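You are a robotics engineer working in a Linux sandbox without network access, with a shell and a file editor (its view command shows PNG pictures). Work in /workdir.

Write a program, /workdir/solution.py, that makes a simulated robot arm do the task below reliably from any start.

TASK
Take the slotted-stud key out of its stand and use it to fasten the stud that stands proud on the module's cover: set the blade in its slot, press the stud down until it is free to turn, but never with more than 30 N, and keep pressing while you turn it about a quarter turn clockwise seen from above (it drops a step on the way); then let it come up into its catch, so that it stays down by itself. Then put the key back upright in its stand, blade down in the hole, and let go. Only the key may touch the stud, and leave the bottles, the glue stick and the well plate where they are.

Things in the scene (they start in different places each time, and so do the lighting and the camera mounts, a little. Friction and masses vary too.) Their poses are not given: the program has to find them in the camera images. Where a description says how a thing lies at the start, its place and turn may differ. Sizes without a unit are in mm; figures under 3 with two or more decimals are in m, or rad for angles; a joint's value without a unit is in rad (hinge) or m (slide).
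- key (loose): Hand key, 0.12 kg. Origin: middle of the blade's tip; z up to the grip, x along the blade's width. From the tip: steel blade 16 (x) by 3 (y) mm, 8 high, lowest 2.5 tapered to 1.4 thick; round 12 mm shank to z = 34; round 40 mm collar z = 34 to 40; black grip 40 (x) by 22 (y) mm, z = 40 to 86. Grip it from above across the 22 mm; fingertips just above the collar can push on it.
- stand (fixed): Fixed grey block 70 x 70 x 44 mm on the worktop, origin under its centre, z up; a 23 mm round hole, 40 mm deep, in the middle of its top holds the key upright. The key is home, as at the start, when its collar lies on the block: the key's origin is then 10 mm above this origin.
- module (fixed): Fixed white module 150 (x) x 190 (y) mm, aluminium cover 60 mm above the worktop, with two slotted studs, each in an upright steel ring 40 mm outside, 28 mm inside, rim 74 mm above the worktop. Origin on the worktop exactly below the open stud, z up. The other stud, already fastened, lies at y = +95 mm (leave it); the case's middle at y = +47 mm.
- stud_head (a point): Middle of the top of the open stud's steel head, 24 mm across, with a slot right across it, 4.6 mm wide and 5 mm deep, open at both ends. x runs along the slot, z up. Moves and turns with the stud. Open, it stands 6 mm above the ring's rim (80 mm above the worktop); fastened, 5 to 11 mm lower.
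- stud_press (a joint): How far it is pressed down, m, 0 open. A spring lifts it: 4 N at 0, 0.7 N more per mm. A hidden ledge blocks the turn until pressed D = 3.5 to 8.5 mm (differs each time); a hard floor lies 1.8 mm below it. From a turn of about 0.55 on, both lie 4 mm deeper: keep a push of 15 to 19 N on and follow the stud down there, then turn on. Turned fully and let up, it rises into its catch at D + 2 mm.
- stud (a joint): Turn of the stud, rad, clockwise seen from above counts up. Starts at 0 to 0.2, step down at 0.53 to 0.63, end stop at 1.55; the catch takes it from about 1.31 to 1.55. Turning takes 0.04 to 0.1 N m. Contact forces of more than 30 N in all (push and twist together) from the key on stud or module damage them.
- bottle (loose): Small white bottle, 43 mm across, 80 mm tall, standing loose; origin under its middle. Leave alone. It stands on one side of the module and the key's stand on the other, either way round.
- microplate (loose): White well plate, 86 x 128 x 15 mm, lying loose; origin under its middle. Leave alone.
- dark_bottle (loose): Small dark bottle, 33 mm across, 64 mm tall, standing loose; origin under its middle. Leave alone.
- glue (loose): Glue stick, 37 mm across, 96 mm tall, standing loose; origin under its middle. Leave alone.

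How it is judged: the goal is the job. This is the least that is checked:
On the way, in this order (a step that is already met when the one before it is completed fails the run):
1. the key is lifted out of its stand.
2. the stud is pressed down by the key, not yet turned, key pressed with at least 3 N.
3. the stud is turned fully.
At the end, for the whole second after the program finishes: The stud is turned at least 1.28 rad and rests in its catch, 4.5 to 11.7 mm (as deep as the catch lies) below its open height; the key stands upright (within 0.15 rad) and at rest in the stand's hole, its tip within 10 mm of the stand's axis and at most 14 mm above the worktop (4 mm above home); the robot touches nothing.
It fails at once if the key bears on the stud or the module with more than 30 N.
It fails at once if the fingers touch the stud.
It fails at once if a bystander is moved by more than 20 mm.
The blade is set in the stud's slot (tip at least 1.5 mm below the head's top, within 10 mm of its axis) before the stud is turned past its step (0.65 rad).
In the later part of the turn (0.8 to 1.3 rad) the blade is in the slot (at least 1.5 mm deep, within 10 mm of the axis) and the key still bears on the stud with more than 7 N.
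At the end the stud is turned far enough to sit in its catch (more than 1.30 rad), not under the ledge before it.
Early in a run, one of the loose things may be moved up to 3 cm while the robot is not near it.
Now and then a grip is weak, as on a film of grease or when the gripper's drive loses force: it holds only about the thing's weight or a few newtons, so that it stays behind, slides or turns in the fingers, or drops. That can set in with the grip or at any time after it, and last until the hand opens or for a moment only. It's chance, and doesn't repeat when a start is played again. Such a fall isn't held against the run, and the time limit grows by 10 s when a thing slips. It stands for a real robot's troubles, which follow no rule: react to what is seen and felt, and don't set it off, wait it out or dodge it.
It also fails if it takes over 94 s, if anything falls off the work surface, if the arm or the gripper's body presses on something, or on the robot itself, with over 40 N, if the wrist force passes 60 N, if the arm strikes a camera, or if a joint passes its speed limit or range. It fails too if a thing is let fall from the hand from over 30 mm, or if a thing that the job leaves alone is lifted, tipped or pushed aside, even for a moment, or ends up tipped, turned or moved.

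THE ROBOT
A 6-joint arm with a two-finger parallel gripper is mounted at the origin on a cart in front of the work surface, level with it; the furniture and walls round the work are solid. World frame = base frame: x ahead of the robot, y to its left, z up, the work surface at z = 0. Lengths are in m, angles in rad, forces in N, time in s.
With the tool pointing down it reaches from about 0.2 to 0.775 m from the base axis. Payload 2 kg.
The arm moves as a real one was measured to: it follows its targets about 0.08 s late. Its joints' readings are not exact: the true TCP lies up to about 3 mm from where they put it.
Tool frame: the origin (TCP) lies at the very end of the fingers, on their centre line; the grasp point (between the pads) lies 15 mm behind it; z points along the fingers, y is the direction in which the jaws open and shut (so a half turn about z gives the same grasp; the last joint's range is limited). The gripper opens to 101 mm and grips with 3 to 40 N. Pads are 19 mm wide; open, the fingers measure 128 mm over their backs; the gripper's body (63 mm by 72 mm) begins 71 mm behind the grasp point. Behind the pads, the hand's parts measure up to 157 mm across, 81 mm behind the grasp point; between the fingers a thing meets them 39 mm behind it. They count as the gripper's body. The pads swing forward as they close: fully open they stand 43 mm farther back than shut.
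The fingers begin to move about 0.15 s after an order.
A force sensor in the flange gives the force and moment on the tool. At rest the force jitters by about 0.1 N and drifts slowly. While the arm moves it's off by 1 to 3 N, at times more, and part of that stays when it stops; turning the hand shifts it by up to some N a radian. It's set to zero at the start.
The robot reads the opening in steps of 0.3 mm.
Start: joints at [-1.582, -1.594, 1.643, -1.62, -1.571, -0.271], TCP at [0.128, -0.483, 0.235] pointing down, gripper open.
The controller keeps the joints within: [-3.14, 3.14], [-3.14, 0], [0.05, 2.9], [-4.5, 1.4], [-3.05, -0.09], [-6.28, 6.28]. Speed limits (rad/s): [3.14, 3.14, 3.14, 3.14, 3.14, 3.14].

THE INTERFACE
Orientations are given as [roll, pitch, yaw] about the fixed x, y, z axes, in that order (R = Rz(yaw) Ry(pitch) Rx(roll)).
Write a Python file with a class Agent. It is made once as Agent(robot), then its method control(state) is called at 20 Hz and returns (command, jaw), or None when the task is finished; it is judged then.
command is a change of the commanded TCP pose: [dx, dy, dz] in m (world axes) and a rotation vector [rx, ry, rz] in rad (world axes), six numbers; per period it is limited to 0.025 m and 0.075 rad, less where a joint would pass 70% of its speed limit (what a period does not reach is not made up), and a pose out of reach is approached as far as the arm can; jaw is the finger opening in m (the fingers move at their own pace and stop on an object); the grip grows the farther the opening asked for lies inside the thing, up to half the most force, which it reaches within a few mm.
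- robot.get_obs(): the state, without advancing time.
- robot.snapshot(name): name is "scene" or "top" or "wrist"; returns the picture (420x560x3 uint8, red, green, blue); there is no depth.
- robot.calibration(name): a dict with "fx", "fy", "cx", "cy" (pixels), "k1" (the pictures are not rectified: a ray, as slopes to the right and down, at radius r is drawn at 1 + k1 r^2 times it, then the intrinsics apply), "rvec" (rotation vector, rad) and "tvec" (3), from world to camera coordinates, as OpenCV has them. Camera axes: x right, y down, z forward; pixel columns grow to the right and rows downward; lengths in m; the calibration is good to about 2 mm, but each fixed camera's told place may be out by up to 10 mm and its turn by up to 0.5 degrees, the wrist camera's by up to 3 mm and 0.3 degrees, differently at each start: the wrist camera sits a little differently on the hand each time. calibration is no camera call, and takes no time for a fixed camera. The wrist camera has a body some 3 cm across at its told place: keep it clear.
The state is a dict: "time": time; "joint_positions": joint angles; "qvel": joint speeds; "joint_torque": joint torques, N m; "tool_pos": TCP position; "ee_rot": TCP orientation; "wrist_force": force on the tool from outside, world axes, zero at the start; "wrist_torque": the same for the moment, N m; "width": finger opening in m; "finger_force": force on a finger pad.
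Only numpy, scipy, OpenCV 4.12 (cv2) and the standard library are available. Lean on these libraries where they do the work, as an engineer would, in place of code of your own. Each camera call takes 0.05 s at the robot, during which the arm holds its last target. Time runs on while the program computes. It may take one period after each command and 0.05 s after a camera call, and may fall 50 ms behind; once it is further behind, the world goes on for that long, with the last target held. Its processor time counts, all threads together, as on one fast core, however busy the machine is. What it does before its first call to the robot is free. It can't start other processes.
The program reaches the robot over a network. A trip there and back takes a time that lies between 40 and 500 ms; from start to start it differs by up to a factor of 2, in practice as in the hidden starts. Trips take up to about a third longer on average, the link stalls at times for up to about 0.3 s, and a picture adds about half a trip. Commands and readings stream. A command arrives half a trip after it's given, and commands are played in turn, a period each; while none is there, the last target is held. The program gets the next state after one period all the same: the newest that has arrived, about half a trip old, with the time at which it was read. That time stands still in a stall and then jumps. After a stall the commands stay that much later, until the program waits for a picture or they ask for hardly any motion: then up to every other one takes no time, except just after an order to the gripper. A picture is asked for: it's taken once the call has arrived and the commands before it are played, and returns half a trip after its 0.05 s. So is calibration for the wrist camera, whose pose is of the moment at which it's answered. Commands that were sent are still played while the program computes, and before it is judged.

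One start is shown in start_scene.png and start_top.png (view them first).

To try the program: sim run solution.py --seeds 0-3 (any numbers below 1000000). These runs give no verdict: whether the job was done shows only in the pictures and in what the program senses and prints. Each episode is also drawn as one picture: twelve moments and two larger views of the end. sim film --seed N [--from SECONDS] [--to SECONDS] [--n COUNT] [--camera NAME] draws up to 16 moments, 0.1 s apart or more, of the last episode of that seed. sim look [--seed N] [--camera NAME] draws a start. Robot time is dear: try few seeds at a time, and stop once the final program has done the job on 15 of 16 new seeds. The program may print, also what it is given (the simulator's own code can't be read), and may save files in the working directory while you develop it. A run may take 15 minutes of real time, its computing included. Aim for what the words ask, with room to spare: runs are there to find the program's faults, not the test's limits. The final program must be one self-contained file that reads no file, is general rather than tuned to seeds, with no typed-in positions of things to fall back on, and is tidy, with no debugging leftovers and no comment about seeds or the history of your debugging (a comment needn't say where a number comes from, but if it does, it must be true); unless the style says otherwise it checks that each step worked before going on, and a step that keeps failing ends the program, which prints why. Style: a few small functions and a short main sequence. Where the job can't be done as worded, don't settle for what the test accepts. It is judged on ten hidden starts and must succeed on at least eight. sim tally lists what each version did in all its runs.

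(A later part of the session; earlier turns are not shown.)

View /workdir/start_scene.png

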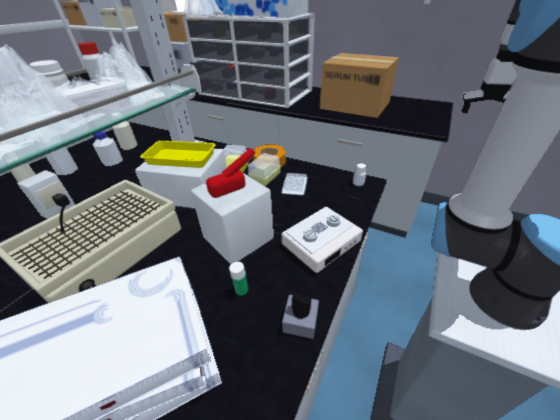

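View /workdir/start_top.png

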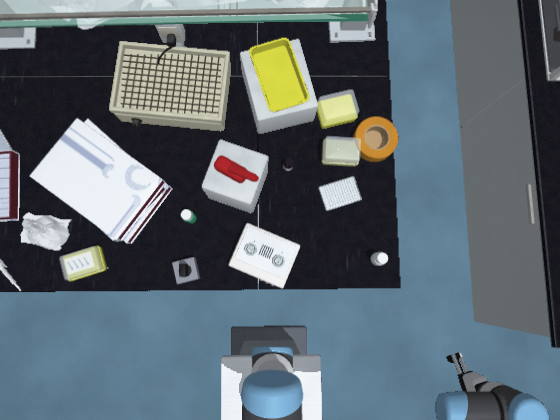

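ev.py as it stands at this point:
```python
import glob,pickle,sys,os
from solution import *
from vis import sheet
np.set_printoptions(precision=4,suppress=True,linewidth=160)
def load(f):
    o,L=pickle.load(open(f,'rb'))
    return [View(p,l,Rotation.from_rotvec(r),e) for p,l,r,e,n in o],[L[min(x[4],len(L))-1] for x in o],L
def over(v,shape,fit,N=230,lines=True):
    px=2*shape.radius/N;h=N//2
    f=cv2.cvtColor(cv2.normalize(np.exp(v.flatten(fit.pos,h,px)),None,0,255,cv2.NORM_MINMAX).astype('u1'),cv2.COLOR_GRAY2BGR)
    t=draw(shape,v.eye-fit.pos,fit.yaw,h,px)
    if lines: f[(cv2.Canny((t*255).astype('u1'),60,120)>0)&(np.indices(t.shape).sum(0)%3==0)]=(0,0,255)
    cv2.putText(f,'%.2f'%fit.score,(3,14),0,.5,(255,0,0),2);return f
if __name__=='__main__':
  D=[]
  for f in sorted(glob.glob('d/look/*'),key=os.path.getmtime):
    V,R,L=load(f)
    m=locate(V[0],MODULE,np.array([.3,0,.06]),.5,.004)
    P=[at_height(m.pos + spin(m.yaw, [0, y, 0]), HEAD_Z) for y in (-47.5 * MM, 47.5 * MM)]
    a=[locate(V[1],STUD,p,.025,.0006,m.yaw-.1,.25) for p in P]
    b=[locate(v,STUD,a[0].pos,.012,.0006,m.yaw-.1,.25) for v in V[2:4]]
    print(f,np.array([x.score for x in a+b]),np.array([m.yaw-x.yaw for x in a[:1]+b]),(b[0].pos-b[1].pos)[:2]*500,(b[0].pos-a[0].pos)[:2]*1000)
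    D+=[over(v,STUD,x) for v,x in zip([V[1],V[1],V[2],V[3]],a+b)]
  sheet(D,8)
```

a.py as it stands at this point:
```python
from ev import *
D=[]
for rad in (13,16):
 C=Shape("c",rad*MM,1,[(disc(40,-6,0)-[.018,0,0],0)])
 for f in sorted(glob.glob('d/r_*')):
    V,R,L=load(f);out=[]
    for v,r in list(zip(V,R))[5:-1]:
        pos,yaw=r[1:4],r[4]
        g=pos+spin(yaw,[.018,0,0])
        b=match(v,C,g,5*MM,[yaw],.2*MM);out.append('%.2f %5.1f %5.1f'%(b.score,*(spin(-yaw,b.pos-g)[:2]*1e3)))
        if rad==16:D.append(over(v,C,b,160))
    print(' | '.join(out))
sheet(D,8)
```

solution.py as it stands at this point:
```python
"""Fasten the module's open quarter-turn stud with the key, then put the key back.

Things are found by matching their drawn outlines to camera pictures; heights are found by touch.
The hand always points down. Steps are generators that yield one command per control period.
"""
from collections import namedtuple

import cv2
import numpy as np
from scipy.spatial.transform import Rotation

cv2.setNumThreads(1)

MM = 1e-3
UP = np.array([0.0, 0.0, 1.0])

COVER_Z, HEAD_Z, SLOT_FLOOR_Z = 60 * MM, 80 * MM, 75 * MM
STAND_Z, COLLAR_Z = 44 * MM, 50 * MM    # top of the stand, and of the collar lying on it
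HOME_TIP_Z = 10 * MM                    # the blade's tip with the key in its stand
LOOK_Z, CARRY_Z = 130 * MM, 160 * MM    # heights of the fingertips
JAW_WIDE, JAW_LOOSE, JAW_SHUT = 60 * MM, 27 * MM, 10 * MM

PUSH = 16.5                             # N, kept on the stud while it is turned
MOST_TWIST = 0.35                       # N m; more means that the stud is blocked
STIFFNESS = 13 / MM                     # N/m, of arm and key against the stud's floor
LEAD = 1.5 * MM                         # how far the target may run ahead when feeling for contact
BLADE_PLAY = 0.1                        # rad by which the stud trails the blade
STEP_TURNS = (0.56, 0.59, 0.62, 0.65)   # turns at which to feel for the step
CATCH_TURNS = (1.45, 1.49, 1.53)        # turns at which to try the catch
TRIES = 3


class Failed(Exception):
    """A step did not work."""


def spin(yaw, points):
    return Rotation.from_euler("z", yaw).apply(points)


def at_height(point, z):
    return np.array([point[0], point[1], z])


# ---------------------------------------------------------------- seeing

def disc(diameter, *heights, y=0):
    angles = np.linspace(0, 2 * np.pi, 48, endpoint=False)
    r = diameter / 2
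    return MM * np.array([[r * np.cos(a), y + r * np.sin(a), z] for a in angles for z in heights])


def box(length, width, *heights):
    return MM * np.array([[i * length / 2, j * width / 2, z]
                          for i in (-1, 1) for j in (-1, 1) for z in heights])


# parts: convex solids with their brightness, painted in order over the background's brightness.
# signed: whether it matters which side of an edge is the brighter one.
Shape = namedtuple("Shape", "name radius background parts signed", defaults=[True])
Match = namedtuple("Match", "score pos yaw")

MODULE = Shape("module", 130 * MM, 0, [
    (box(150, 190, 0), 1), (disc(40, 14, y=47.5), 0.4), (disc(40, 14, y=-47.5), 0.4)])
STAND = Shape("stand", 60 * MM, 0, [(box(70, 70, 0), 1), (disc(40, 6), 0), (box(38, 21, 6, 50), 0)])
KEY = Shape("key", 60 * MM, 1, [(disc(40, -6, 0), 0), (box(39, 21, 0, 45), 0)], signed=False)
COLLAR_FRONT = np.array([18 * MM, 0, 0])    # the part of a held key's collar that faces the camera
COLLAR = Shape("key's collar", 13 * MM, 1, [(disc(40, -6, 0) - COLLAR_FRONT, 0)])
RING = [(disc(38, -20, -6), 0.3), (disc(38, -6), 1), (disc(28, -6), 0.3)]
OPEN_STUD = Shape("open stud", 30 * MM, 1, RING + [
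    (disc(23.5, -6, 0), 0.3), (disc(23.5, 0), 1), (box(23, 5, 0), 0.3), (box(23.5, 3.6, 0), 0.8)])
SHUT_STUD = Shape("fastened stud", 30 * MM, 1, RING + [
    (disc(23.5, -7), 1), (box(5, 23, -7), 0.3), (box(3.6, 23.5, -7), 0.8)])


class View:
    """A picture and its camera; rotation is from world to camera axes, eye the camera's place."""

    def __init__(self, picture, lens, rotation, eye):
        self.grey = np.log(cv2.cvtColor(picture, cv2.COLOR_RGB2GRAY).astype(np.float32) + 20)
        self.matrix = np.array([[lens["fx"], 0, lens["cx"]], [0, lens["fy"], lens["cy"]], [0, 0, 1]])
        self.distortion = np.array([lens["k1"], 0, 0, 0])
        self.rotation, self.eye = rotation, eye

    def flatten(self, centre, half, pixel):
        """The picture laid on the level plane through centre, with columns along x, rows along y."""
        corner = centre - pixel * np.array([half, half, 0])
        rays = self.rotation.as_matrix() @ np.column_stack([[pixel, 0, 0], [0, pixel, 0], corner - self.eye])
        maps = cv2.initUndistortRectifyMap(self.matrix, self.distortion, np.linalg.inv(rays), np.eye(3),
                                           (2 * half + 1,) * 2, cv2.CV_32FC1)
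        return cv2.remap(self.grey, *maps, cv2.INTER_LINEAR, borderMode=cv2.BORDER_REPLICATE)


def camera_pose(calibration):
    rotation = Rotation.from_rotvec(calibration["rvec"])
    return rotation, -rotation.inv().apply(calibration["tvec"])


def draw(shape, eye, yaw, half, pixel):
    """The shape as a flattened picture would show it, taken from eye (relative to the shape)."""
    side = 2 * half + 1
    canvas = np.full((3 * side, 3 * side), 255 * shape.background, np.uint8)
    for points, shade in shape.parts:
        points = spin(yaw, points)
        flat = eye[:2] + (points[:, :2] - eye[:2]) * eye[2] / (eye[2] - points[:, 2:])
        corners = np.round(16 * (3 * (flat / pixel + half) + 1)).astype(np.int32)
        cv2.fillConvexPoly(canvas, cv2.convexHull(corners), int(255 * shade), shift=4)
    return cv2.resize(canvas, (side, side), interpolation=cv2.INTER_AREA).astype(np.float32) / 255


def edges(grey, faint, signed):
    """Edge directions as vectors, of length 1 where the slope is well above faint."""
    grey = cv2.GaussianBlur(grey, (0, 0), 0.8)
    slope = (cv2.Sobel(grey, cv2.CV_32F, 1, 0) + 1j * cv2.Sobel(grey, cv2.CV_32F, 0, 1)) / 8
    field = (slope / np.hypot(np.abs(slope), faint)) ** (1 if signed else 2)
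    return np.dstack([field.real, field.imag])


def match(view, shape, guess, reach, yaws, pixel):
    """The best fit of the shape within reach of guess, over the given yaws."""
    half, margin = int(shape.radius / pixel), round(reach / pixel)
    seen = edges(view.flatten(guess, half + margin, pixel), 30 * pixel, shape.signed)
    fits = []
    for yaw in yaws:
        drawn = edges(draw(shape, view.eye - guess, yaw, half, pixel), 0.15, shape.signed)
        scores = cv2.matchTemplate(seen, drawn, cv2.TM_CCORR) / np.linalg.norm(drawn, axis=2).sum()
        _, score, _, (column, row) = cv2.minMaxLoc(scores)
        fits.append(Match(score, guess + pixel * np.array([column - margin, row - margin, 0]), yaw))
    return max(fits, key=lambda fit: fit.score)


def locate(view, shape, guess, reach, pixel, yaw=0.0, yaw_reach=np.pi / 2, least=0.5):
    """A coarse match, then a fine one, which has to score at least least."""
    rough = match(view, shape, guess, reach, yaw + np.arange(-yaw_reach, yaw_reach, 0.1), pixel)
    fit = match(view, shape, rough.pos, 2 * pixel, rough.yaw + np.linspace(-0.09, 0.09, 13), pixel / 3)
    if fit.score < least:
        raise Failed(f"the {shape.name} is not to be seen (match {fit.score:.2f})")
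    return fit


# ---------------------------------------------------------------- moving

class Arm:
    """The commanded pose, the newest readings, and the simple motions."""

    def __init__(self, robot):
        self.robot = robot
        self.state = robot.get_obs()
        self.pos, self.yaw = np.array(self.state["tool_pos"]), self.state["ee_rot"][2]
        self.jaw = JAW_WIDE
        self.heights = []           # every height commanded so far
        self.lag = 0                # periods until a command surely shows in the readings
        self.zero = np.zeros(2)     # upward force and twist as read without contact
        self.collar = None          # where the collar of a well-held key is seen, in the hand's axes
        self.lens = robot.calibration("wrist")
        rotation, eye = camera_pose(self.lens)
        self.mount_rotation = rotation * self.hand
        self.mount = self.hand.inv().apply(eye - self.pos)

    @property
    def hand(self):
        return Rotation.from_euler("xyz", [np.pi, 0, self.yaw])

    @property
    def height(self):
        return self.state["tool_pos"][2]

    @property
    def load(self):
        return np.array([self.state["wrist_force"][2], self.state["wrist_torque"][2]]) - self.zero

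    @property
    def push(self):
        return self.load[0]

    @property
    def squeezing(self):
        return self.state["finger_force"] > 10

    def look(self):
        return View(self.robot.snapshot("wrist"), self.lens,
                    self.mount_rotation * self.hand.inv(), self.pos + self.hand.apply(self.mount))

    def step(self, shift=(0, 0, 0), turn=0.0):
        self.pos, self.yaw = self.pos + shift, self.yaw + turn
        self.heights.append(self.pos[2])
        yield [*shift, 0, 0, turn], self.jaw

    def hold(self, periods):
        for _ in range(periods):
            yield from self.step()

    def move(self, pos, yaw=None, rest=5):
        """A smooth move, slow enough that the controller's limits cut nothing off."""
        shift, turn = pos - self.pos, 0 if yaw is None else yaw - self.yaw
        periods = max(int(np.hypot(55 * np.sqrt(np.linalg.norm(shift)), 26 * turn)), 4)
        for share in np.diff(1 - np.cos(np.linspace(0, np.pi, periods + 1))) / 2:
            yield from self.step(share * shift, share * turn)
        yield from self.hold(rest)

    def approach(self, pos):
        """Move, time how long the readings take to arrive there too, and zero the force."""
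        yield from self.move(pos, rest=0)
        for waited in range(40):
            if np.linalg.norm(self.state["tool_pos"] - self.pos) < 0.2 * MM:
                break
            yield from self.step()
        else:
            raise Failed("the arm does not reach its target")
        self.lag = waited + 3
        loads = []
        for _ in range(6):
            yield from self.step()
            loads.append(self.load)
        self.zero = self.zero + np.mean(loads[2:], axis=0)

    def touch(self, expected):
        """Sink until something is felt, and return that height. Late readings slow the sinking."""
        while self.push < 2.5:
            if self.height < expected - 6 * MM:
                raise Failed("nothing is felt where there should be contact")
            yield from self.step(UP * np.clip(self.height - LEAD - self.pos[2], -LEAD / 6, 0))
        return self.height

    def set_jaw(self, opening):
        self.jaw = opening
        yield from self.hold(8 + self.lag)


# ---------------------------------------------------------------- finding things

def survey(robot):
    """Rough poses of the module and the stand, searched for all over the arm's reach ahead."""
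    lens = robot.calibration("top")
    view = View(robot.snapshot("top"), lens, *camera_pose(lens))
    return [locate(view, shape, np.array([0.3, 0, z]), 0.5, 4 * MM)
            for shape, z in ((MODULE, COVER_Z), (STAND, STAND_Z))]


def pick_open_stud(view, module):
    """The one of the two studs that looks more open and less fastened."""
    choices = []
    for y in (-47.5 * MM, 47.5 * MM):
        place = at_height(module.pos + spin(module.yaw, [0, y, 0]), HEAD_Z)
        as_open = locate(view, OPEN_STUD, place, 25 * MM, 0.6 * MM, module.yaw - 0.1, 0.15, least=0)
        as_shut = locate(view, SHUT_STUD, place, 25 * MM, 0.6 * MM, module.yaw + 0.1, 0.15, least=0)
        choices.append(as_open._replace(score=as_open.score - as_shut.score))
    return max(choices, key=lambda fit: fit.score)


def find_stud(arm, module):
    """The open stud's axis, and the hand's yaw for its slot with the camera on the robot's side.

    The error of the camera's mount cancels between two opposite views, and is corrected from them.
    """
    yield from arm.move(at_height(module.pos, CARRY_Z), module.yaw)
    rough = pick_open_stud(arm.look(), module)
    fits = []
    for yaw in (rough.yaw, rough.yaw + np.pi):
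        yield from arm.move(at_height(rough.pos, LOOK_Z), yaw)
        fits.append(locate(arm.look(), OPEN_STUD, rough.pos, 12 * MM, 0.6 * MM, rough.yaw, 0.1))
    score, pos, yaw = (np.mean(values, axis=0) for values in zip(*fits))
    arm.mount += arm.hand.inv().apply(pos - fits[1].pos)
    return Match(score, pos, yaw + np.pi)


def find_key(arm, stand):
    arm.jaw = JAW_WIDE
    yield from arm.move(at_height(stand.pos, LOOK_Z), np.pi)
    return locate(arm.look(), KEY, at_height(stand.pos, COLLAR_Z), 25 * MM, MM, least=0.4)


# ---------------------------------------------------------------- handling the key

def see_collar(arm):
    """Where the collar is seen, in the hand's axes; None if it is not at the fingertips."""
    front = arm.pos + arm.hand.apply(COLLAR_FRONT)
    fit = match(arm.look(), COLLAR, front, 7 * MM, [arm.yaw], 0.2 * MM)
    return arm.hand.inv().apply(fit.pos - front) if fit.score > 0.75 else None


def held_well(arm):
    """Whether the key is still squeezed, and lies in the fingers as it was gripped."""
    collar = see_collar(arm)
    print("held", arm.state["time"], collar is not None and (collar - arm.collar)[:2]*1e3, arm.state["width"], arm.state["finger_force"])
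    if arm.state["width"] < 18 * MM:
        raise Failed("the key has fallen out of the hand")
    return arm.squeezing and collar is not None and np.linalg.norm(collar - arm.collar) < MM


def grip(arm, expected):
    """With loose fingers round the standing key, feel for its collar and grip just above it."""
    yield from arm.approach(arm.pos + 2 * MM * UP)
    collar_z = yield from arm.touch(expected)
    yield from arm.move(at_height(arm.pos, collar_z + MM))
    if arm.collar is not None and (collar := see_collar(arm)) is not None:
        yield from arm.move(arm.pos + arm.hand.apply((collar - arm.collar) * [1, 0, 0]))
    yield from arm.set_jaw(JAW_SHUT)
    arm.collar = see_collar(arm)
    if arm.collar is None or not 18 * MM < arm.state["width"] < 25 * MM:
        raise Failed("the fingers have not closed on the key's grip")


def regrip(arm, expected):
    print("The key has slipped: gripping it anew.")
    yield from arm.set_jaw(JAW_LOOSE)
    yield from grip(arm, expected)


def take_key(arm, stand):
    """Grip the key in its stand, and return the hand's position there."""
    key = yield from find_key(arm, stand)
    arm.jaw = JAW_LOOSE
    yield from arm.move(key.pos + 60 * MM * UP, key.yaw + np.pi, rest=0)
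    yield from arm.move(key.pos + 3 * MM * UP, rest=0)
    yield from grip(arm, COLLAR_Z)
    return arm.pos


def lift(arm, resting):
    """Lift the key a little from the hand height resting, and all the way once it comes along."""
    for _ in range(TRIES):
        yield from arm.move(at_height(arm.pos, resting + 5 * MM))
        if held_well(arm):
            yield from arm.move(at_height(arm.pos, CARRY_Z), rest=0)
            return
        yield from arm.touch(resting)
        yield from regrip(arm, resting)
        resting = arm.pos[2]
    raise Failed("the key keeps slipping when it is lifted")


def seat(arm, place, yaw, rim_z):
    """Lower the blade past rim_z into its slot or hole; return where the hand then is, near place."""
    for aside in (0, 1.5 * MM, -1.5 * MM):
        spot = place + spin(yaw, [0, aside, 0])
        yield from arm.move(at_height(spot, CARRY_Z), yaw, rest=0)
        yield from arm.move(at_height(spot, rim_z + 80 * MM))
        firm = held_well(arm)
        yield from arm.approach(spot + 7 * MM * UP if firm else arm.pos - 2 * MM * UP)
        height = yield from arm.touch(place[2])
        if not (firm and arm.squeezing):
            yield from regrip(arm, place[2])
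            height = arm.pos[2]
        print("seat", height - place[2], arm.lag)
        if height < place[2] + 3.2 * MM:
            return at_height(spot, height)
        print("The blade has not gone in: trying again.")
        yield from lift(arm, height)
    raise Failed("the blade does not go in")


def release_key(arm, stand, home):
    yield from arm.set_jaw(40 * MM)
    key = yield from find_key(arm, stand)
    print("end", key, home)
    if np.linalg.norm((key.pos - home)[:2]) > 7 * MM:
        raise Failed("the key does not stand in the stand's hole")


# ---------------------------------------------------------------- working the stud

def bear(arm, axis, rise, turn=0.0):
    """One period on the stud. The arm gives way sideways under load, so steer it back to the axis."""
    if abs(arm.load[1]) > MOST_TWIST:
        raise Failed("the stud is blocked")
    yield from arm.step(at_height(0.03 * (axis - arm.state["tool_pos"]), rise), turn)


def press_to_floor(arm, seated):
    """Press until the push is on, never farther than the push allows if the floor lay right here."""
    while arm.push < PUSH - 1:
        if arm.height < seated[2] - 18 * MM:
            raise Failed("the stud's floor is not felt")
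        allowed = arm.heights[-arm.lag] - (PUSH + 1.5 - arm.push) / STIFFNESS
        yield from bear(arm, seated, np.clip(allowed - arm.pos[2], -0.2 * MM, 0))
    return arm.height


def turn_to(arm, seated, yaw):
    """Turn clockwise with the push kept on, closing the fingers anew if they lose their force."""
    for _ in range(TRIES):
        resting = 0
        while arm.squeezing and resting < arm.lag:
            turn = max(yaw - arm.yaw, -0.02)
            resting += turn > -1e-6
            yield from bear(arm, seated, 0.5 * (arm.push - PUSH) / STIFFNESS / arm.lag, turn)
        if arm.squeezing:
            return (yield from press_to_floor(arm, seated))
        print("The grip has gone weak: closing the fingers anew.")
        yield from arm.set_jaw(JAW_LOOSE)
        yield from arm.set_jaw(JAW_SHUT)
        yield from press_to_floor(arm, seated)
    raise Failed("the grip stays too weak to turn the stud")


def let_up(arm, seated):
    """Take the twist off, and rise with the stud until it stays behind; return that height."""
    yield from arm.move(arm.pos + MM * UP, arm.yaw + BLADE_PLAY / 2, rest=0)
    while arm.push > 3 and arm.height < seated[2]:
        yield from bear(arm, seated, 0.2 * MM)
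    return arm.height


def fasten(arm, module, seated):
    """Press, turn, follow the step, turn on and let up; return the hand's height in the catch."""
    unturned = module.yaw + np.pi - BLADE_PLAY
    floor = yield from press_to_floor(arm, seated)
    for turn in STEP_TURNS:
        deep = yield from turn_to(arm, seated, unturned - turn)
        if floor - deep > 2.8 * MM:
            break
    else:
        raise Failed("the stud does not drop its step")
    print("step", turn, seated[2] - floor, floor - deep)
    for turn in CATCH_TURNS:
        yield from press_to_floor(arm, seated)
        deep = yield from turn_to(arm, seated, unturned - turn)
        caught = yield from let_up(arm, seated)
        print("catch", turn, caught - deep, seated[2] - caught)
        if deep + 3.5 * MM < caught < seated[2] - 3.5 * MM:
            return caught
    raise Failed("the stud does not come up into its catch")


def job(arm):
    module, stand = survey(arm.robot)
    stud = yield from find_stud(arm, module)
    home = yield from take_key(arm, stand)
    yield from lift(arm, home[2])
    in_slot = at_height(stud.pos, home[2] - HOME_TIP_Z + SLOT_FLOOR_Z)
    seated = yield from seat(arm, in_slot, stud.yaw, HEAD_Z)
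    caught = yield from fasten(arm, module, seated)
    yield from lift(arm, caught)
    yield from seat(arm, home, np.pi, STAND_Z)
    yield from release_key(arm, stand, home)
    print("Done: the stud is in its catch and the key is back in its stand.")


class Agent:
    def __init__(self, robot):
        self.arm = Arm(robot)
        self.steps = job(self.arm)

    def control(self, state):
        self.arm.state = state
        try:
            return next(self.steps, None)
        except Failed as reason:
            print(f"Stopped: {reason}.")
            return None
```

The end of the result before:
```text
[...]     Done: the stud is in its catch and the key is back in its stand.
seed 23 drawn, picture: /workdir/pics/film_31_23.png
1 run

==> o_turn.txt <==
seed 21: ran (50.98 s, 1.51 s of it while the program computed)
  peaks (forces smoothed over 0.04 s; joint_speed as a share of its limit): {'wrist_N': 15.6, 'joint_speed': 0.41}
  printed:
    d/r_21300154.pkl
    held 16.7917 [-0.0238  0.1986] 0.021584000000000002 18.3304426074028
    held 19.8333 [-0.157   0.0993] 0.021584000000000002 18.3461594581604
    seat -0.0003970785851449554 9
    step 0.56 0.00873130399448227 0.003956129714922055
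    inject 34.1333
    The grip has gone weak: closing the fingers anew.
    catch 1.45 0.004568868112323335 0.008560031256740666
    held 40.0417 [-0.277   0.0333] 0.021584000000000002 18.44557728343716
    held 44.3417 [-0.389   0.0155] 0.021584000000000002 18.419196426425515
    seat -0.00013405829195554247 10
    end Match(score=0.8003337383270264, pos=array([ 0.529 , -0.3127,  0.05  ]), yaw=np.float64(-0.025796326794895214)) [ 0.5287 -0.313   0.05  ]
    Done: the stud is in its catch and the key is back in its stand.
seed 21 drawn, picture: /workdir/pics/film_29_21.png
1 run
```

```bash
cd /workdir; sed -i 's/^PUSH = 16.5 /PUSH = 16.0 /; s/^LEAD = 1.5 \* MM/LEAD = 1.2 * MM/' solution.py; python - <<'E'
import pickle,numpy as np
o,L=pickle.load(open('d/old/r_21058317.pkl','rb'))
for r in L[(L[:,0]>14.3)&(L[:,0]<17.2)]: print('%.2f z %.1f fz %.1f w %.2f ff %.1f'%(r[0],r[7]*1e3,r[11]-r[17],r[15]*1e3,r[16]))
E
sed -i 's/jaw=.0222/jaw=.0228/' inj.txt; cat solution.py wrap.txt inj.txt > t_air.py; echo "MODE='air';NAIR=2" >> t_air.py;  sim run t_air.py --seeds 24
```

```text
14.33 z 49.6 fz 0.2 w 26.98 ff 0.0
14.38 z 49.3 fz 0.0 w 26.98 ff 0.0
14.43 z 49.1 fz -0.3 w 26.98 ff 0.0
14.48 z 48.9 fz 3.8 w 26.98 ff 2.2
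14.53 z 48.9 fz 7.8 w 26.98 ff 4.0
14.58 z 48.8 fz 8.7 w 26.98 ff 4.4
14.63 z 48.9 fz 3.0 w 26.98 ff 1.8
14.68 z 49.1 fz -0.3 w 26.98 ff 0.0
14.73 z 49.5 fz -0.1 w 26.98 ff 0.0
14.78 z 49.8 fz -0.8 w 26.98 ff 0.0
14.83 z 49.9 fz -0.4 w 26.98 ff 0.0
14.88 z 49.9 fz -0.6 w 26.98 ff 0.0
14.93 z 49.9 fz -0.8 w 26.98 ff 0.0
14.98 z 49.9 fz -0.8 w 26.98 ff 0.0
15.03 z 49.9 fz -0.7 w 26.98 ff 0.0
15.08 z 49.9 fz -0.8 w 26.98 ff 0.0
15.13 z 49.9 fz -0.7 w 26.41 ff 0.0
15.18 z 50.0 fz 6.3 w 21.87 ff 17.1
15.23 z 50.1 fz 1.6 w 21.87 ff 17.7
15.28 z 50.1 fz 1.4 w 21.87 ff 17.7
15.33 z 50.1 fz 1.3 w 21.87 ff 17.7
15.38 z 50.1 fz -1.0 w 21.58 ff 15.6
15.43 z 50.0 fz -0.5 w 21.87 ff 4.0
15.48 z 50.0 fz -0.6 w 21.87 ff 3.2
15.53 z 50.0 fz -0.5 w 21.87 ff 3.1
15.58 z 50.0 fz -0.7 w 21.87 ff 3.0
15.75 z 50.0 fz -0.5 w 21.87 ff 3.0
15.80 z 50.0 fz -1.4 w 21.87 ff 3.0
15.85 z 50.6 fz -1.7 w 21.87 ff 3.0
15.90 z 51.9 fz -1.4 w 21.87 ff 3.0
15.94 z 53.2 fz -0.4 w 21.87 ff 3.0
16.00 z 54.5 fz -0.2 w 21.87 ff 3.0
16.05 z 54.9 fz -0.8 w 21.87 ff 3.0
16.10 z 54.9 fz -0.8 w 21.87 ff 3.0
16.15 z 54.9 fz -0.6 w 21.87 ff 3.0
16.32 z 54.9 fz -0.7 w 21.87 ff 3.0
16.37 z 54.9 fz -0.3 w 21.87 ff 3.1
16.38 z 54.9 fz -0.3 w 21.87 ff 3.1
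16.47 z 54.6 fz -0.4 w 21.87 ff 3.0
16.52 z 54.4 fz -0.1 w 21.87 ff 3.1
16.57 z 54.2 fz -0.4 w 21.87 ff 3.1
16.62 z 54.0 fz -0.1 w 21.87 ff 3.1
16.67 z 53.7 fz -0.1 w 21.87 ff 3.1
16.72 z 53.5 fz 0.1 w 21.87 ff 3.1
16.76 z 53.3 fz 0.2 w 21.87 ff 3.1
16.82 z 53.0 fz 0.1 w 21.87 ff 3.1
16.86 z 52.8 fz 0.4 w 21.87 ff 3.1
16.92 z 52.5 fz 0.1 w 21.87 ff 3.1
16.97 z 52.2 fz 0.2 w 21.87 ff 3.1
17.02 z 52.0 fz 0.5 w 21.87 ff 3.1
17.07 z 51.7 fz 0.0 w 21.87 ff 3.1
17.12 z 51.5 fz 0.1 w 21.87 ff 3.1
17.17 z 51.2 fz 0.5 w 21.87 ff 3.1
seed 24: ran (57.68 s, 1.52 s of it while the program computed)
  peaks (forces smoothed over 0.04 s; joint_speed as a share of its limit): {'wrist_N': 16.18, 'joint_speed': 0.38}
  printed:
    d/r_21498540.pkl
    held 17.7583 [0. 0.] 0.022152 17.114933975972235
    inject 18.6417
    held 20.8417 False 0.021016 19.073478877544403
    The key has slipped: gripping it anew.
    seat -0.00047567058057718103 6
    step 0.56 0.006584779784636743 0.0039798123838378635
    catch 1.45 0.00456625070038183 0.006111784270141779
    held 47.4167 [ 0.1099 -0.011 ] 0.021584000000000002 20.84383249282837
    held 50.8917 [-0.0019 -0.2101] 0.021584000000000002 20.854727625846863
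    seat 0.0005339045608913698 9
    end Match(score=0.6596718430519104, pos=array([ 0.5533, -0.294 ,  0.05  ]), yaw=np.float64(-0.08079632679489532)) [ 0.5523 -0.2943  0.0501]
    Done: the stud is in its catch and the key is back in its stand.
seed 24 drawn, picture: /workdir/pics/film_32_24.png
1 run
```

```bash
cd /workdir; python - <<'E'
import re
s=open('solution.py').read()
def rep(a,b):
    global s
    assert a in s,a
    s=s.replace(a,b)
s=re.sub(r' *print\("(held|seat|end|step|catch)",.*\n','',s)
rep('''    """A step did not work."""
''','''    """A step did not work."""


class Dropped(Failed):
    """The key is no longer between the fingers."""
''')
rep('raise Failed("the key has fallen out of the hand")','raise Dropped("the key has fallen out of the hand")')
a=s.index('def release_key');b=s.index('# ---------------------------------------------------------------- working')
s=s[:a]+'''def bring_key(arm, stand, stud):
    """Take the key and set its blade in the slot; return the hand's positions at stand and stud."""
    for _ in range(TRIES):
        try:
            home = yield from take_key(arm, stand)
            yield from lift(arm, home[2])
            in_slot = at_height(stud.pos, home[2] - HOME_TIP_Z + SLOT_FLOOR_Z)
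            return home, (yield from seat(arm, in_slot, stud.yaw, HEAD_Z))
        except Dropped:
            print("The key has fallen: looking whether it fell back into its stand.")
            yield from arm.move(at_height(arm.pos, CARRY_Z), rest=0)
    raise Failed("the key keeps falling")


def return_key(arm, stand, home):
    try:
        yield from seat(arm, home, np.pi, STAND_Z)
    except Dropped:
        print("The key has fallen: looking whether it fell into its stand.")
    yield from arm.set_jaw(40 * MM)
    key = yield from find_key(arm, stand)
    if np.linalg.norm((key.pos - home)[:2]) > 7 * MM:
        raise Failed("the key does not stand in the stand's hole")


'''+s[b:]
a=s.index('    home = yield from take_key(arm, stand)\n    yield from lift');b=s.index('    print("Done')
s=s[:a]+'''    home, seated = yield from bring_key(arm, stand, stud)
    caught = yield from fasten(arm, module, seated)
    yield from lift(arm, caught)
    yield from return_key(arm, stand, home)
'''+s[b:]
rep('KEY = Shape("key", ','KEY = Shape("key in its stand", ')
open('solution.py','w').write(s)
s=open('inj.txt').read()
rep("        if jaw>.025","""        if MODE=='drop' and not s.done and jaw<.02 and a.pos[2]>ZD:
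            s.n+=1
            if s.n>=NAIR: s.done=s.weak=True; print('inject',st['time'])
        if jaw>.025""")
rep("jaw=.0217","jaw=.0217 if MODE=='turn' else (.0228 if st['finger_force']>0 or s.n<NAIR+8 else .01);s.n+=MODE=='drop'")
open('inj.txt','w').write(s)
E
cat solution.py wrap.txt inj.txt > t_a.py; cp t_a.py t_b.py; echo "MODE='drop';NAIR=1;ZD=.08" >> t_a.py; echo "MODE='drop';NAIR=14;ZD=.159" >> t_b.py; sim run t_a.py --seeds 25; sim run t_b.py --seeds 26
```

```text
seed 25: ran (58.21 s, 1.67 s of it while the program computed)
  peaks (forces smoothed over 0.04 s; joint_speed as a share of its limit): {'wrist_N': 19.82, 'joint_speed': 0.4}
  printed:
    d/r_21603235.pkl
    inject 17.1083
    The key has fallen: looking whether it fell back into its stand.
    Done: the stud is in its catch and the key is back in its stand.
seed 25 drawn, picture: /workdir/pics/film_33_25.png
1 run
seed 26: ran (30.21 s, 1.36 s of it while the program computed)
  peaks (forces smoothed over 0.04 s; joint_speed as a share of its limit): {'wrist_N': 8.15, 'joint_speed': 0.38}
  printed:
    d/r_21677887.pkl
    inject 18.6
    The key has fallen: looking whether it fell back into its stand.
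    Stopped: nothing is felt where there should be contact.
seed 26 drawn, picture: /workdir/pics/film_34_26.png
1 run
```

View /workdir/pics/film_34_26.png

```bash
cd /workdir; cat > a.py <<'E'
from ev import *
V,R,L=load('d/r_21677887.pkl')
st=locate(V[0],STAND,np.array([.3,0,.044]),.5,.004)
for v in (V[4],V[-1]): print(locate(v,KEY,at_height(st.pos,COLLAR_Z),.025,.001,least=0), locate(v,KEY._replace(signed=True),at_height(st.pos,COLLAR_Z),.025,.001,least=0))
E
python a.py
```

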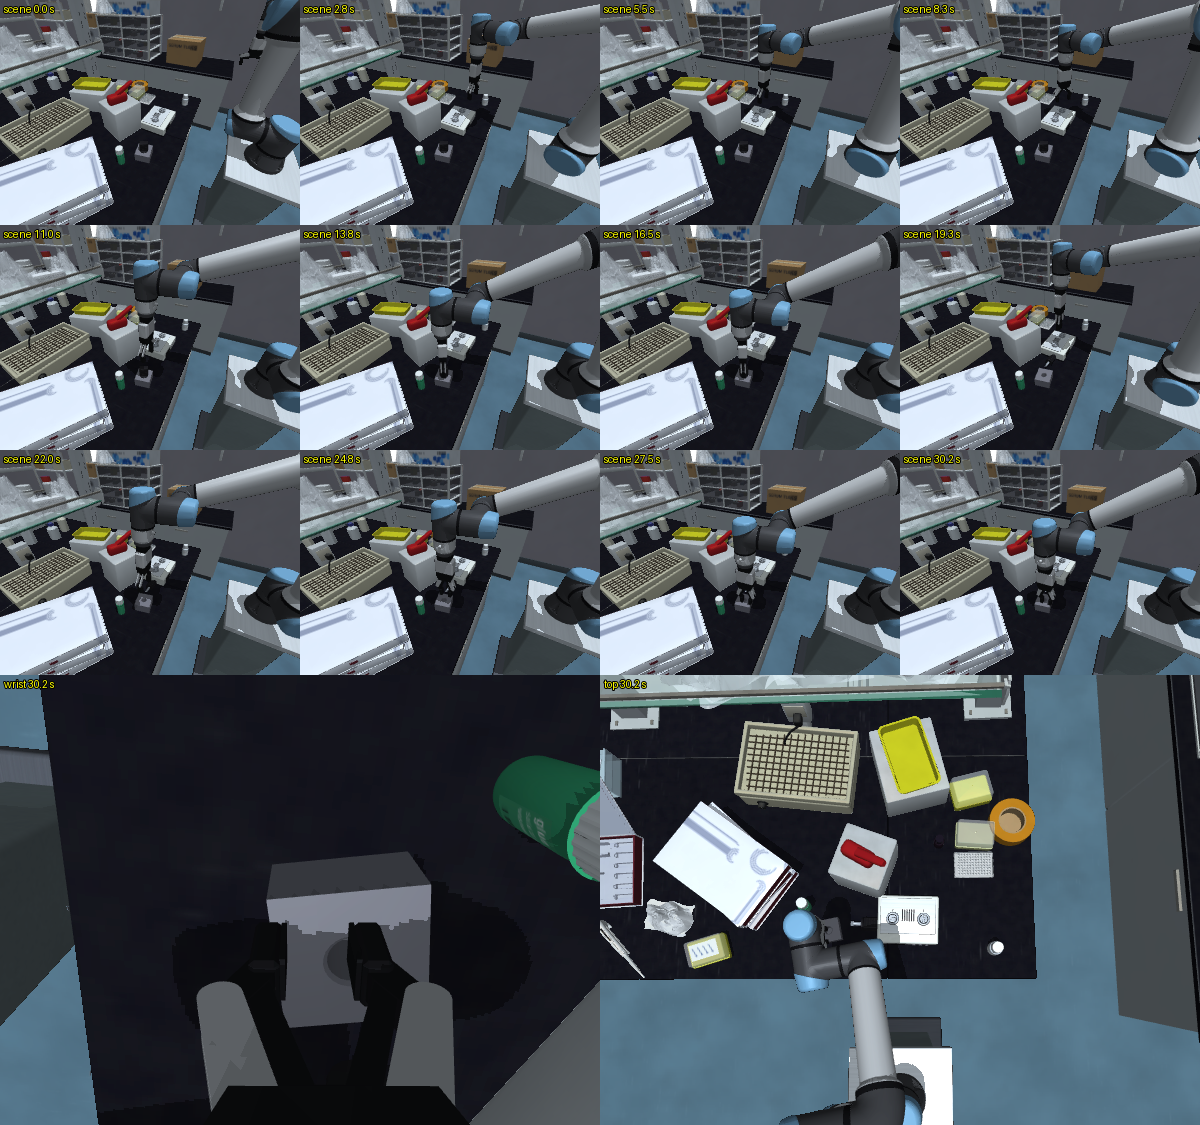

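```text
Match(score=0.724607527256012, pos=array([0.5103, 0.221 , 0.05  ]), yaw=np.float64(0.45920367320510525)) Match(score=0.7039903402328491, pos=array([0.511, 0.221, 0.05 ]), yaw=np.float64(0.44420367320510523))
Match(score=0.40988004207611084, pos=array([0.493 , 0.2307, 0.05  ]), yaw=np.float64(-1.4807963267948965)) Match(score=0.2676294445991516, pos=array([0.5243, 0.2213, 0.05  ]), yaw=np.float64(-0.3707963267948955))
```

```bash
cd /workdir; sed -i 's/25 \* MM, MM, least=0.4)/25 * MM, MM)/' solution.py; cat solution.py; sim run solution.py --seeds 100-107
```

```text
"""Fasten the module's open quarter-turn stud with the key, then put the key back.

Things are found by matching their drawn outlines to camera pictures; heights are found by touch.
The hand always points down. Steps are generators that yield one command per control period.
"""
from collections import namedtuple

import cv2
import numpy as np
from scipy.spatial.transform import Rotation

cv2.setNumThreads(1)

MM = 1e-3
UP = np.array([0.0, 0.0, 1.0])

COVER_Z, HEAD_Z, SLOT_FLOOR_Z = 60 * MM, 80 * MM, 75 * MM
STAND_Z, COLLAR_Z = 44 * MM, 50 * MM    # top of the stand, and of the collar lying on it
HOME_TIP_Z = 10 * MM                    # the blade's tip with the key in its stand
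LOOK_Z, CARRY_Z = 130 * MM, 160 * MM    # heights of the fingertips
JAW_WIDE, JAW_LOOSE, JAW_SHUT = 60 * MM, 27 * MM, 10 * MM

PUSH = 16.0                             # N, kept on the stud while it is turned
MOST_TWIST = 0.35                       # N m; more means that the stud is blocked
STIFFNESS = 13 / MM                     # N/m, of arm and key against the stud's floor
LEAD = 1.2 * MM                         # how far the target may run ahead when feeling for contact
BLADE_PLAY = 0.1                        # rad by which the stud trails the blade
STEP_TURNS = (0.56, 0.59, 0.62, 0.65)   # turns at which to feel for the step
CATCH_TURNS = (1.45, 1.49, 1.53)        # turns at which to try the catch
TRIES = 3


class Failed(Exception):
    """A step did not work."""


class Dropped(Failed):
    """The key is no longer between the fingers."""


def spin(yaw, points):
    return Rotation.from_euler("z", yaw).apply(points)


def at_height(point, z):
    return np.array([point[0], point[1], z])


# ---------------------------------------------------------------- seeing

def disc(diameter, *heights, y=0):
    angles = np.linspace(0, 2 * np.pi, 48, endpoint=False)
    r = diameter / 2
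    return MM * np.array([[r * np.cos(a), y + r * np.sin(a), z] for a in angles for z in heights])


def box(length, width, *heights):
    return MM * np.array([[i * length / 2, j * width / 2, z]
                          for i in (-1, 1) for j in (-1, 1) for z in heights])


# parts: convex solids with their brightness, painted in order over the background's brightness.
# signed: whether it matters which side of an edge is the brighter one.
Shape = namedtuple("Shape", "name radius background parts signed", defaults=[True])
Match = namedtuple("Match", "score pos yaw")

MODULE = Shape("module", 130 * MM, 0, [
    (box(150, 190, 0), 1), (disc(40, 14, y=47.5), 0.4), (disc(40, 14, y=-47.5), 0.4)])
STAND = Shape("stand", 60 * MM, 0, [(box(70, 70, 0), 1), (disc(40, 6), 0), (box(38, 21, 6, 50), 0)])
KEY = Shape("key in its stand", 60 * MM, 1, [(disc(40, -6, 0), 0), (box(39, 21, 0, 45), 0)], signed=False)
COLLAR_FRONT = np.array([18 * MM, 0, 0])    # the part of a held key's collar that faces the camera
COLLAR = Shape("key's collar", 13 * MM, 1, [(disc(40, -6, 0) - COLLAR_FRONT, 0)])
RING = [(disc(38, -20, -6), 0.3), (disc(38, -6), 1), (disc(28, -6), 0.3)]
OPEN_STUD = Shape("open stud", 30 * MM, 1, RING + [
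    (disc(23.5, -6, 0), 0.3), (disc(23.5, 0), 1), (box(23, 5, 0), 0.3), (box(23.5, 3.6, 0), 0.8)])
SHUT_STUD = Shape("fastened stud", 30 * MM, 1, RING + [
    (disc(23.5, -7), 1), (box(5, 23, -7), 0.3), (box(3.6, 23.5, -7), 0.8)])


class View:
    """A picture and its camera; rotation is from world to camera axes, eye the camera's place."""

    def __init__(self, picture, lens, rotation, eye):
        self.grey = np.log(cv2.cvtColor(picture, cv2.COLOR_RGB2GRAY).astype(np.float32) + 20)
        self.matrix = np.array([[lens["fx"], 0, lens["cx"]], [0, lens["fy"], lens["cy"]], [0, 0, 1]])
        self.distortion = np.array([lens["k1"], 0, 0, 0])
        self.rotation, self.eye = rotation, eye

    def flatten(self, centre, half, pixel):
        """The picture laid on the level plane through centre, with columns along x, rows along y."""
        corner = centre - pixel * np.array([half, half, 0])
        rays = self.rotation.as_matrix() @ np.column_stack([[pixel, 0, 0], [0, pixel, 0], corner - self.eye])
        maps = cv2.initUndistortRectifyMap(self.matrix, self.distortion, np.linalg.inv(rays), np.eye(3),
                                           (2 * half + 1,) * 2, cv2.CV_32FC1)
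        return cv2.remap(self.grey, *maps, cv2.INTER_LINEAR, borderMode=cv2.BORDER_REPLICATE)


def camera_pose(calibration):
    rotation = Rotation.from_rotvec(calibration["rvec"])
    return rotation, -rotation.inv().apply(calibration["tvec"])


def draw(shape, eye, yaw, half, pixel):
    """The shape as a flattened picture would show it, taken from eye (relative to the shape)."""
    side = 2 * half + 1
    canvas = np.full((3 * side, 3 * side), 255 * shape.background, np.uint8)
    for points, shade in shape.parts:
        points = spin(yaw, points)
        flat = eye[:2] + (points[:, :2] - eye[:2]) * eye[2] / (eye[2] - points[:, 2:])
        corners = np.round(16 * (3 * (flat / pixel + half) + 1)).astype(np.int32)
        cv2.fillConvexPoly(canvas, cv2.convexHull(corners), int(255 * shade), shift=4)
    return cv2.resize(canvas, (side, side), interpolation=cv2.INTER_AREA).astype(np.float32) / 255


def edges(grey, faint, signed):
    """Edge directions as vectors, of length 1 where the slope is well above faint."""
    grey = cv2.GaussianBlur(grey, (0, 0), 0.8)
    slope = (cv2.Sobel(grey, cv2.CV_32F, 1, 0) + 1j * cv2.Sobel(grey, cv2.CV_32F, 0, 1)) / 8
    field = (slope / np.hypot(np.abs(slope), faint)) ** (1 if signed else 2)
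    return np.dstack([field.real, field.imag])


def match(view, shape, guess, reach, yaws, pixel):
    """The best fit of the shape within reach of guess, over the given yaws."""
    half, margin = int(shape.radius / pixel), round(reach / pixel)
    seen = edges(view.flatten(guess, half + margin, pixel), 30 * pixel, shape.signed)
    fits = []
    for yaw in yaws:
        drawn = edges(draw(shape, view.eye - guess, yaw, half, pixel), 0.15, shape.signed)
        scores = cv2.matchTemplate(seen, drawn, cv2.TM_CCORR) / np.linalg.norm(drawn, axis=2).sum()
        _, score, _, (column, row) = cv2.minMaxLoc(scores)
        fits.append(Match(score, guess + pixel * np.array([column - margin, row - margin, 0]), yaw))
    return max(fits, key=lambda fit: fit.score)


def locate(view, shape, guess, reach, pixel, yaw=0.0, yaw_reach=np.pi / 2, least=0.5):
    """A coarse match, then a fine one, which has to score at least least."""
    rough = match(view, shape, guess, reach, yaw + np.arange(-yaw_reach, yaw_reach, 0.1), pixel)
    fit = match(view, shape, rough.pos, 2 * pixel, rough.yaw + np.linspace(-0.09, 0.09, 13), pixel / 3)
    if fit.score < least:
        raise Failed(f"the {shape.name} is not to be seen (match {fit.score:.2f})")
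    return fit


# ---------------------------------------------------------------- moving

class Arm:
    """The commanded pose, the newest readings, and the simple motions."""

    def __init__(self, robot):
        self.robot = robot
        self.state = robot.get_obs()
        self.pos, self.yaw = np.array(self.state["tool_pos"]), self.state["ee_rot"][2]
        self.jaw = JAW_WIDE
        self.heights = []           # every height commanded so far
        self.lag = 0                # periods until a command surely shows in the readings
        self.zero = np.zeros(2)     # upward force and twist as read without contact
        self.collar = None          # where the collar of a well-held key is seen, in the hand's axes
        self.lens = robot.calibration("wrist")
        rotation, eye = camera_pose(self.lens)
        self.mount_rotation = rotation * self.hand
        self.mount = self.hand.inv().apply(eye - self.pos)

    @property
    def hand(self):
        return Rotation.from_euler("xyz", [np.pi, 0, self.yaw])

    @property
    def height(self):
        return self.state["tool_pos"][2]

    @property
    def load(self):
        return np.array([self.state["wrist_force"][2], self.state["wrist_torque"][2]]) - self.zero

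    @property
    def push(self):
        return self.load[0]

    @property
    def squeezing(self):
        return self.state["finger_force"] > 10

    def look(self):
        return View(self.robot.snapshot("wrist"), self.lens,
                    self.mount_rotation * self.hand.inv(), self.pos + self.hand.apply(self.mount))

    def step(self, shift=(0, 0, 0), turn=0.0):
        self.pos, self.yaw = self.pos + shift, self.yaw + turn
        self.heights.append(self.pos[2])
        yield [*shift, 0, 0, turn], self.jaw

    def hold(self, periods):
        for _ in range(periods):
            yield from self.step()

    def move(self, pos, yaw=None, rest=5):
        """A smooth move, slow enough that the controller's limits cut nothing off."""
        shift, turn = pos - self.pos, 0 if yaw is None else yaw - self.yaw
        periods = max(int(np.hypot(55 * np.sqrt(np.linalg.norm(shift)), 26 * turn)), 4)
        for share in np.diff(1 - np.cos(np.linspace(0, np.pi, periods + 1))) / 2:
            yield from self.step(share * shift, share * turn)
        yield from self.hold(rest)

    def approach(self, pos):
        """Move, time how long the readings take to arrive there too, and zero the force."""
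        yield from self.move(pos, rest=0)
        for waited in range(40):
            if np.linalg.norm(self.state["tool_pos"] - self.pos) < 0.2 * MM:
                break
            yield from self.step()
        else:
            raise Failed("the arm does not reach its target")
        self.lag = waited + 3
        loads = []
        for _ in range(6):
            yield from self.step()
            loads.append(self.load)
        self.zero = self.zero + np.mean(loads[2:], axis=0)

    def touch(self, expected):
        """Sink until something is felt, and return that height. Late readings slow the sinking."""
        while self.push < 2.5:
            if self.height < expected - 6 * MM:
                raise Failed("nothing is felt where there should be contact")
            yield from self.step(UP * np.clip(self.height - LEAD - self.pos[2], -LEAD / 6, 0))
        return self.height

    def set_jaw(self, opening):
        self.jaw = opening
        yield from self.hold(8 + self.lag)


# ---------------------------------------------------------------- finding things

def survey(robot):
    """Rough poses of the module and the stand, searched for all over the arm's reach ahead."""
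    lens = robot.calibration("top")
    view = View(robot.snapshot("top"), lens, *camera_pose(lens))
    return [locate(view, shape, np.array([0.3, 0, z]), 0.5, 4 * MM)
            for shape, z in ((MODULE, COVER_Z), (STAND, STAND_Z))]


def pick_open_stud(view, module):
    """The one of the two studs that looks more open and less fastened."""
    choices = []
    for y in (-47.5 * MM, 47.5 * MM):
        place = at_height(module.pos + spin(module.yaw, [0, y, 0]), HEAD_Z)
        as_open = locate(view, OPEN_STUD, place, 25 * MM, 0.6 * MM, module.yaw - 0.1, 0.15, least=0)
        as_shut = locate(view, SHUT_STUD, place, 25 * MM, 0.6 * MM, module.yaw + 0.1, 0.15, least=0)
        choices.append(as_open._replace(score=as_open.score - as_shut.score))
    return max(choices, key=lambda fit: fit.score)


def find_stud(arm, module):
    """The open stud's axis, and the hand's yaw for its slot with the camera on the robot's side.

    The error of the camera's mount cancels between two opposite views, and is corrected from them.
    """
    yield from arm.move(at_height(module.pos, CARRY_Z), module.yaw)
    rough = pick_open_stud(arm.look(), module)
    fits = []
    for yaw in (rough.yaw, rough.yaw + np.pi):
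        yield from arm.move(at_height(rough.pos, LOOK_Z), yaw)
        fits.append(locate(arm.look(), OPEN_STUD, rough.pos, 12 * MM, 0.6 * MM, rough.yaw, 0.1))
    score, pos, yaw = (np.mean(values, axis=0) for values in zip(*fits))
    arm.mount += arm.hand.inv().apply(pos - fits[1].pos)
    return Match(score, pos, yaw + np.pi)


def find_key(arm, stand):
    arm.jaw = JAW_WIDE
    yield from arm.move(at_height(stand.pos, LOOK_Z), np.pi)
    return locate(arm.look(), KEY, at_height(stand.pos, COLLAR_Z), 25 * MM, MM)


# ---------------------------------------------------------------- handling the key

def see_collar(arm):
    """Where the collar is seen, in the hand's axes; None if it is not at the fingertips."""
    front = arm.pos + arm.hand.apply(COLLAR_FRONT)
    fit = match(arm.look(), COLLAR, front, 7 * MM, [arm.yaw], 0.2 * MM)
    return arm.hand.inv().apply(fit.pos - front) if fit.score > 0.75 else None


def held_well(arm):
    """Whether the key is still squeezed, and lies in the fingers as it was gripped."""
    collar = see_collar(arm)
    if arm.state["width"] < 18 * MM:
        raise Dropped("the key has fallen out of the hand")
    return arm.squeezing and collar is not None and np.linalg.norm(collar - arm.collar) < MM


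def grip(arm, expected):
    """With loose fingers round the standing key, feel for its collar and grip just above it."""
    yield from arm.approach(arm.pos + 2 * MM * UP)
    collar_z = yield from arm.touch(expected)
    yield from arm.move(at_height(arm.pos, collar_z + MM))
    if arm.collar is not None and (collar := see_collar(arm)) is not None:
        yield from arm.move(arm.pos + arm.hand.apply((collar - arm.collar) * [1, 0, 0]))
    yield from arm.set_jaw(JAW_SHUT)
    arm.collar = see_collar(arm)
    if arm.collar is None or not 18 * MM < arm.state["width"] < 25 * MM:
        raise Failed("the fingers have not closed on the key's grip")


def regrip(arm, expected):
    print("The key has slipped: gripping it anew.")
    yield from arm.set_jaw(JAW_LOOSE)
    yield from grip(arm, expected)


def take_key(arm, stand):
    """Grip the key in its stand, and return the hand's position there."""
    key = yield from find_key(arm, stand)
    arm.jaw = JAW_LOOSE
    yield from arm.move(key.pos + 60 * MM * UP, key.yaw + np.pi, rest=0)
    yield from arm.move(key.pos + 3 * MM * UP, rest=0)
    yield from grip(arm, COLLAR_Z)
    return arm.pos


def lift(arm, resting):
    """Lift the key a little from the hand height resting, and all the way once it comes along."""
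    for _ in range(TRIES):
        yield from arm.move(at_height(arm.pos, resting + 5 * MM))
        if held_well(arm):
            yield from arm.move(at_height(arm.pos, CARRY_Z), rest=0)
            return
        yield from arm.touch(resting)
        yield from regrip(arm, resting)
        resting = arm.pos[2]
    raise Failed("the key keeps slipping when it is lifted")


def seat(arm, place, yaw, rim_z):
    """Lower the blade past rim_z into its slot or hole; return where the hand then is, near place."""
    for aside in (0, 1.5 * MM, -1.5 * MM):
        spot = place + spin(yaw, [0, aside, 0])
        yield from arm.move(at_height(spot, CARRY_Z), yaw, rest=0)
        yield from arm.move(at_height(spot, rim_z + 80 * MM))
        firm = held_well(arm)
        yield from arm.approach(spot + 7 * MM * UP if firm else arm.pos - 2 * MM * UP)
        height = yield from arm.touch(place[2])
        if not (firm and arm.squeezing):
            yield from regrip(arm, place[2])
            height = arm.pos[2]
        if height < place[2] + 3.2 * MM:
            return at_height(spot, height)
        print("The blade has not gone in: trying again.")
        yield from lift(arm, height)
    raise Failed("the blade does not go in")


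def bring_key(arm, stand, stud):
    """Take the key and set its blade in the slot; return the hand's positions at stand and stud."""
    for _ in range(TRIES):
        try:
            home = yield from take_key(arm, stand)
            yield from lift(arm, home[2])
            in_slot = at_height(stud.pos, home[2] - HOME_TIP_Z + SLOT_FLOOR_Z)
            return home, (yield from seat(arm, in_slot, stud.yaw, HEAD_Z))
        except Dropped:
            print("The key has fallen: looking whether it fell back into its stand.")
            yield from arm.move(at_height(arm.pos, CARRY_Z), rest=0)
    raise Failed("the key keeps falling")


def return_key(arm, stand, home):
    try:
        yield from seat(arm, home, np.pi, STAND_Z)
    except Dropped:
        print("The key has fallen: looking whether it fell into its stand.")
    yield from arm.set_jaw(40 * MM)
    key = yield from find_key(arm, stand)
    if np.linalg.norm((key.pos - home)[:2]) > 7 * MM:
        raise Failed("the key does not stand in the stand's hole")


# ---------------------------------------------------------------- working the stud

def bear(arm, axis, rise, turn=0.0):
    """One period on the stud. The arm gives way sideways under load, so steer it back to the axis."""
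    if abs(arm.load[1]) > MOST_TWIST:
        raise Failed("the stud is blocked")
    yield from arm.step(at_height(0.03 * (axis - arm.state["tool_pos"]), rise), turn)


def press_to_floor(arm, seated):
    """Press until the push is on, never farther than the push allows if the floor lay right here."""
    while arm.push < PUSH - 1:
        if arm.height < seated[2] - 18 * MM:
            raise Failed("the stud's floor is not felt")
        allowed = arm.heights[-arm.lag] - (PUSH + 1.5 - arm.push) / STIFFNESS
        yield from bear(arm, seated, np.clip(allowed - arm.pos[2], -0.2 * MM, 0))
    return arm.height


def turn_to(arm, seated, yaw):
    """Turn clockwise with the push kept on, closing the fingers anew if they lose their force."""
    for _ in range(TRIES):
        resting = 0
        while arm.squeezing and resting < arm.lag:
            turn = max(yaw - arm.yaw, -0.02)
            resting += turn > -1e-6
            yield from bear(arm, seated, 0.5 * (arm.push - PUSH) / STIFFNESS / arm.lag, turn)
        if arm.squeezing:
            return (yield from press_to_floor(arm, seated))
        print("The grip has gone weak: closing the fingers anew.")
        yield from arm.set_jaw(JAW_LOOSE)
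        yield from arm.set_jaw(JAW_SHUT)
        yield from press_to_floor(arm, seated)
    raise Failed("the grip stays too weak to turn the stud")


def let_up(arm, seated):
    """Take the twist off, and rise with the stud until it stays behind; return that height."""
    yield from arm.move(arm.pos + MM * UP, arm.yaw + BLADE_PLAY / 2, rest=0)
    while arm.push > 3 and arm.height < seated[2]:
        yield from bear(arm, seated, 0.2 * MM)
    return arm.height


def fasten(arm, module, seated):
    """Press, turn, follow the step, turn on and let up; return the hand's height in the catch."""
    unturned = module.yaw + np.pi - BLADE_PLAY
    floor = yield from press_to_floor(arm, seated)
    for turn in STEP_TURNS:
        deep = yield from turn_to(arm, seated, unturned - turn)
        if floor - deep > 2.8 * MM:
            break
    else:
        raise Failed("the stud does not drop its step")
    for turn in CATCH_TURNS:
        yield from press_to_floor(arm, seated)
        deep = yield from turn_to(arm, seated, unturned - turn)
        caught = yield from let_up(arm, seated)
        if deep + 3.5 * MM < caught < seated[2] - 3.5 * MM:
            return caught
    raise Failed("the stud does not come up into its catch")


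def job(arm):
    module, stand = survey(arm.robot)
    stud = yield from find_stud(arm, module)
    home, seated = yield from bring_key(arm, stand, stud)
    caught = yield from fasten(arm, module, seated)
    yield from lift(arm, caught)
    yield from return_key(arm, stand, home)
    print("Done: the stud is in its catch and the key is back in its stand.")


class Agent:
    def __init__(self, robot):
        self.arm = Arm(robot)
        self.steps = job(self.arm)

    def control(self, state):
        self.arm.state = state
        try:
            return next(self.steps, None)
        except Failed as reason:
            print(f"Stopped: {reason}.")
            return None
seed 100: ran (47.42 s, 1.48 s of it while the program computed)
  peaks (forces smoothed over 0.04 s; joint_speed as a share of its limit): {'wrist_N': 21.01, 'joint_speed': 0.38}
  printed:
    Done: the stud is in its catch and the key is back in its stand.
seed 101: ran (48.48 s, 1.52 s of it while the program computed)
  peaks (forces smoothed over 0.04 s; joint_speed as a share of its limit): {'wrist_N': 15.39, 'joint_speed': 0.39}
  printed:
    Done: the stud is in its catch and the key is back in its stand.
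seed 102: stopped at 14.48 s: the force at the wrist passed 60 N (14.48 s, 1.41 s of it while the program computed)
  peaks (forces smoothed over 0.04 s; joint_speed as a share of its limit): {'wrist_N': 60.84, 'joint_speed': 0.38}
seed 103: ran (63.84 s, 1.58 s of it while the program computed)
  peaks (forces smoothed over 0.04 s; joint_speed as a share of its limit): {'wrist_N': 14.8, 'joint_speed': 0.38}
  printed:
    The key has slipped: gripping it anew.
    The key has slipped: gripping it anew.
    Done: the stud is in its catch and the key is back in its stand.
seed 104: ran (48.9 s, 1.53 s of it while the program computed)
  peaks (forces smoothed over 0.04 s; joint_speed as a share of its limit): {'wrist_N': 15.33, 'joint_speed': 0.4}
  printed:
    Done: the stud is in its catch and the key is back in its stand.
seed 105: ran (52.94 s, 1.48 s of it while the program computed)
  peaks (forces smoothed over 0.04 s; joint_speed as a share of its limit): {'wrist_N': 15.32, 'joint_speed': 0.38}
  printed:
    The key has slipped: gripping it anew.
    Done: the stud is in its catch and the key is back in its stand.
seed 106: ran (53.73 s, 1.42 s of it while the program computed)
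  peaks (forces smoothed over 0.04 s; joint_speed as a share of its limit): {'wrist_N': 14.3, 'joint_speed': 0.4}
  printed:
    Done: the stud is in its catch and the key is back in its stand.
seed 107: ran (48.23 s, 1.46 s of it while the program computed)
  peaks (forces smoothed over 0.04 s; joint_speed as a share of its limit): {'wrist_N': 14.8, 'joint_speed': 0.38}
  printed:
    Done: the stud is in its catch and the key is back in its stand.
seed 100 drawn, picture: /workdir/pics/film_42_100.png
seed 101 drawn, picture: /workdir/pics/film_42_101.png
seed 102 drawn, picture: /workdir/pics/film_42_102.png
seed 103 drawn, picture: /workdir/pics/film_42_103.png
seed 104 drawn, picture: /workdir/pics/film_42_104.png
seed 105 drawn, picture: /workdir/pics/film_42_105.png
seed 106 drawn, picture: /workdir/pics/film_42_106.png
seed 107 drawn, picture: /workdir/pics/film_42_107.png
8 run
```

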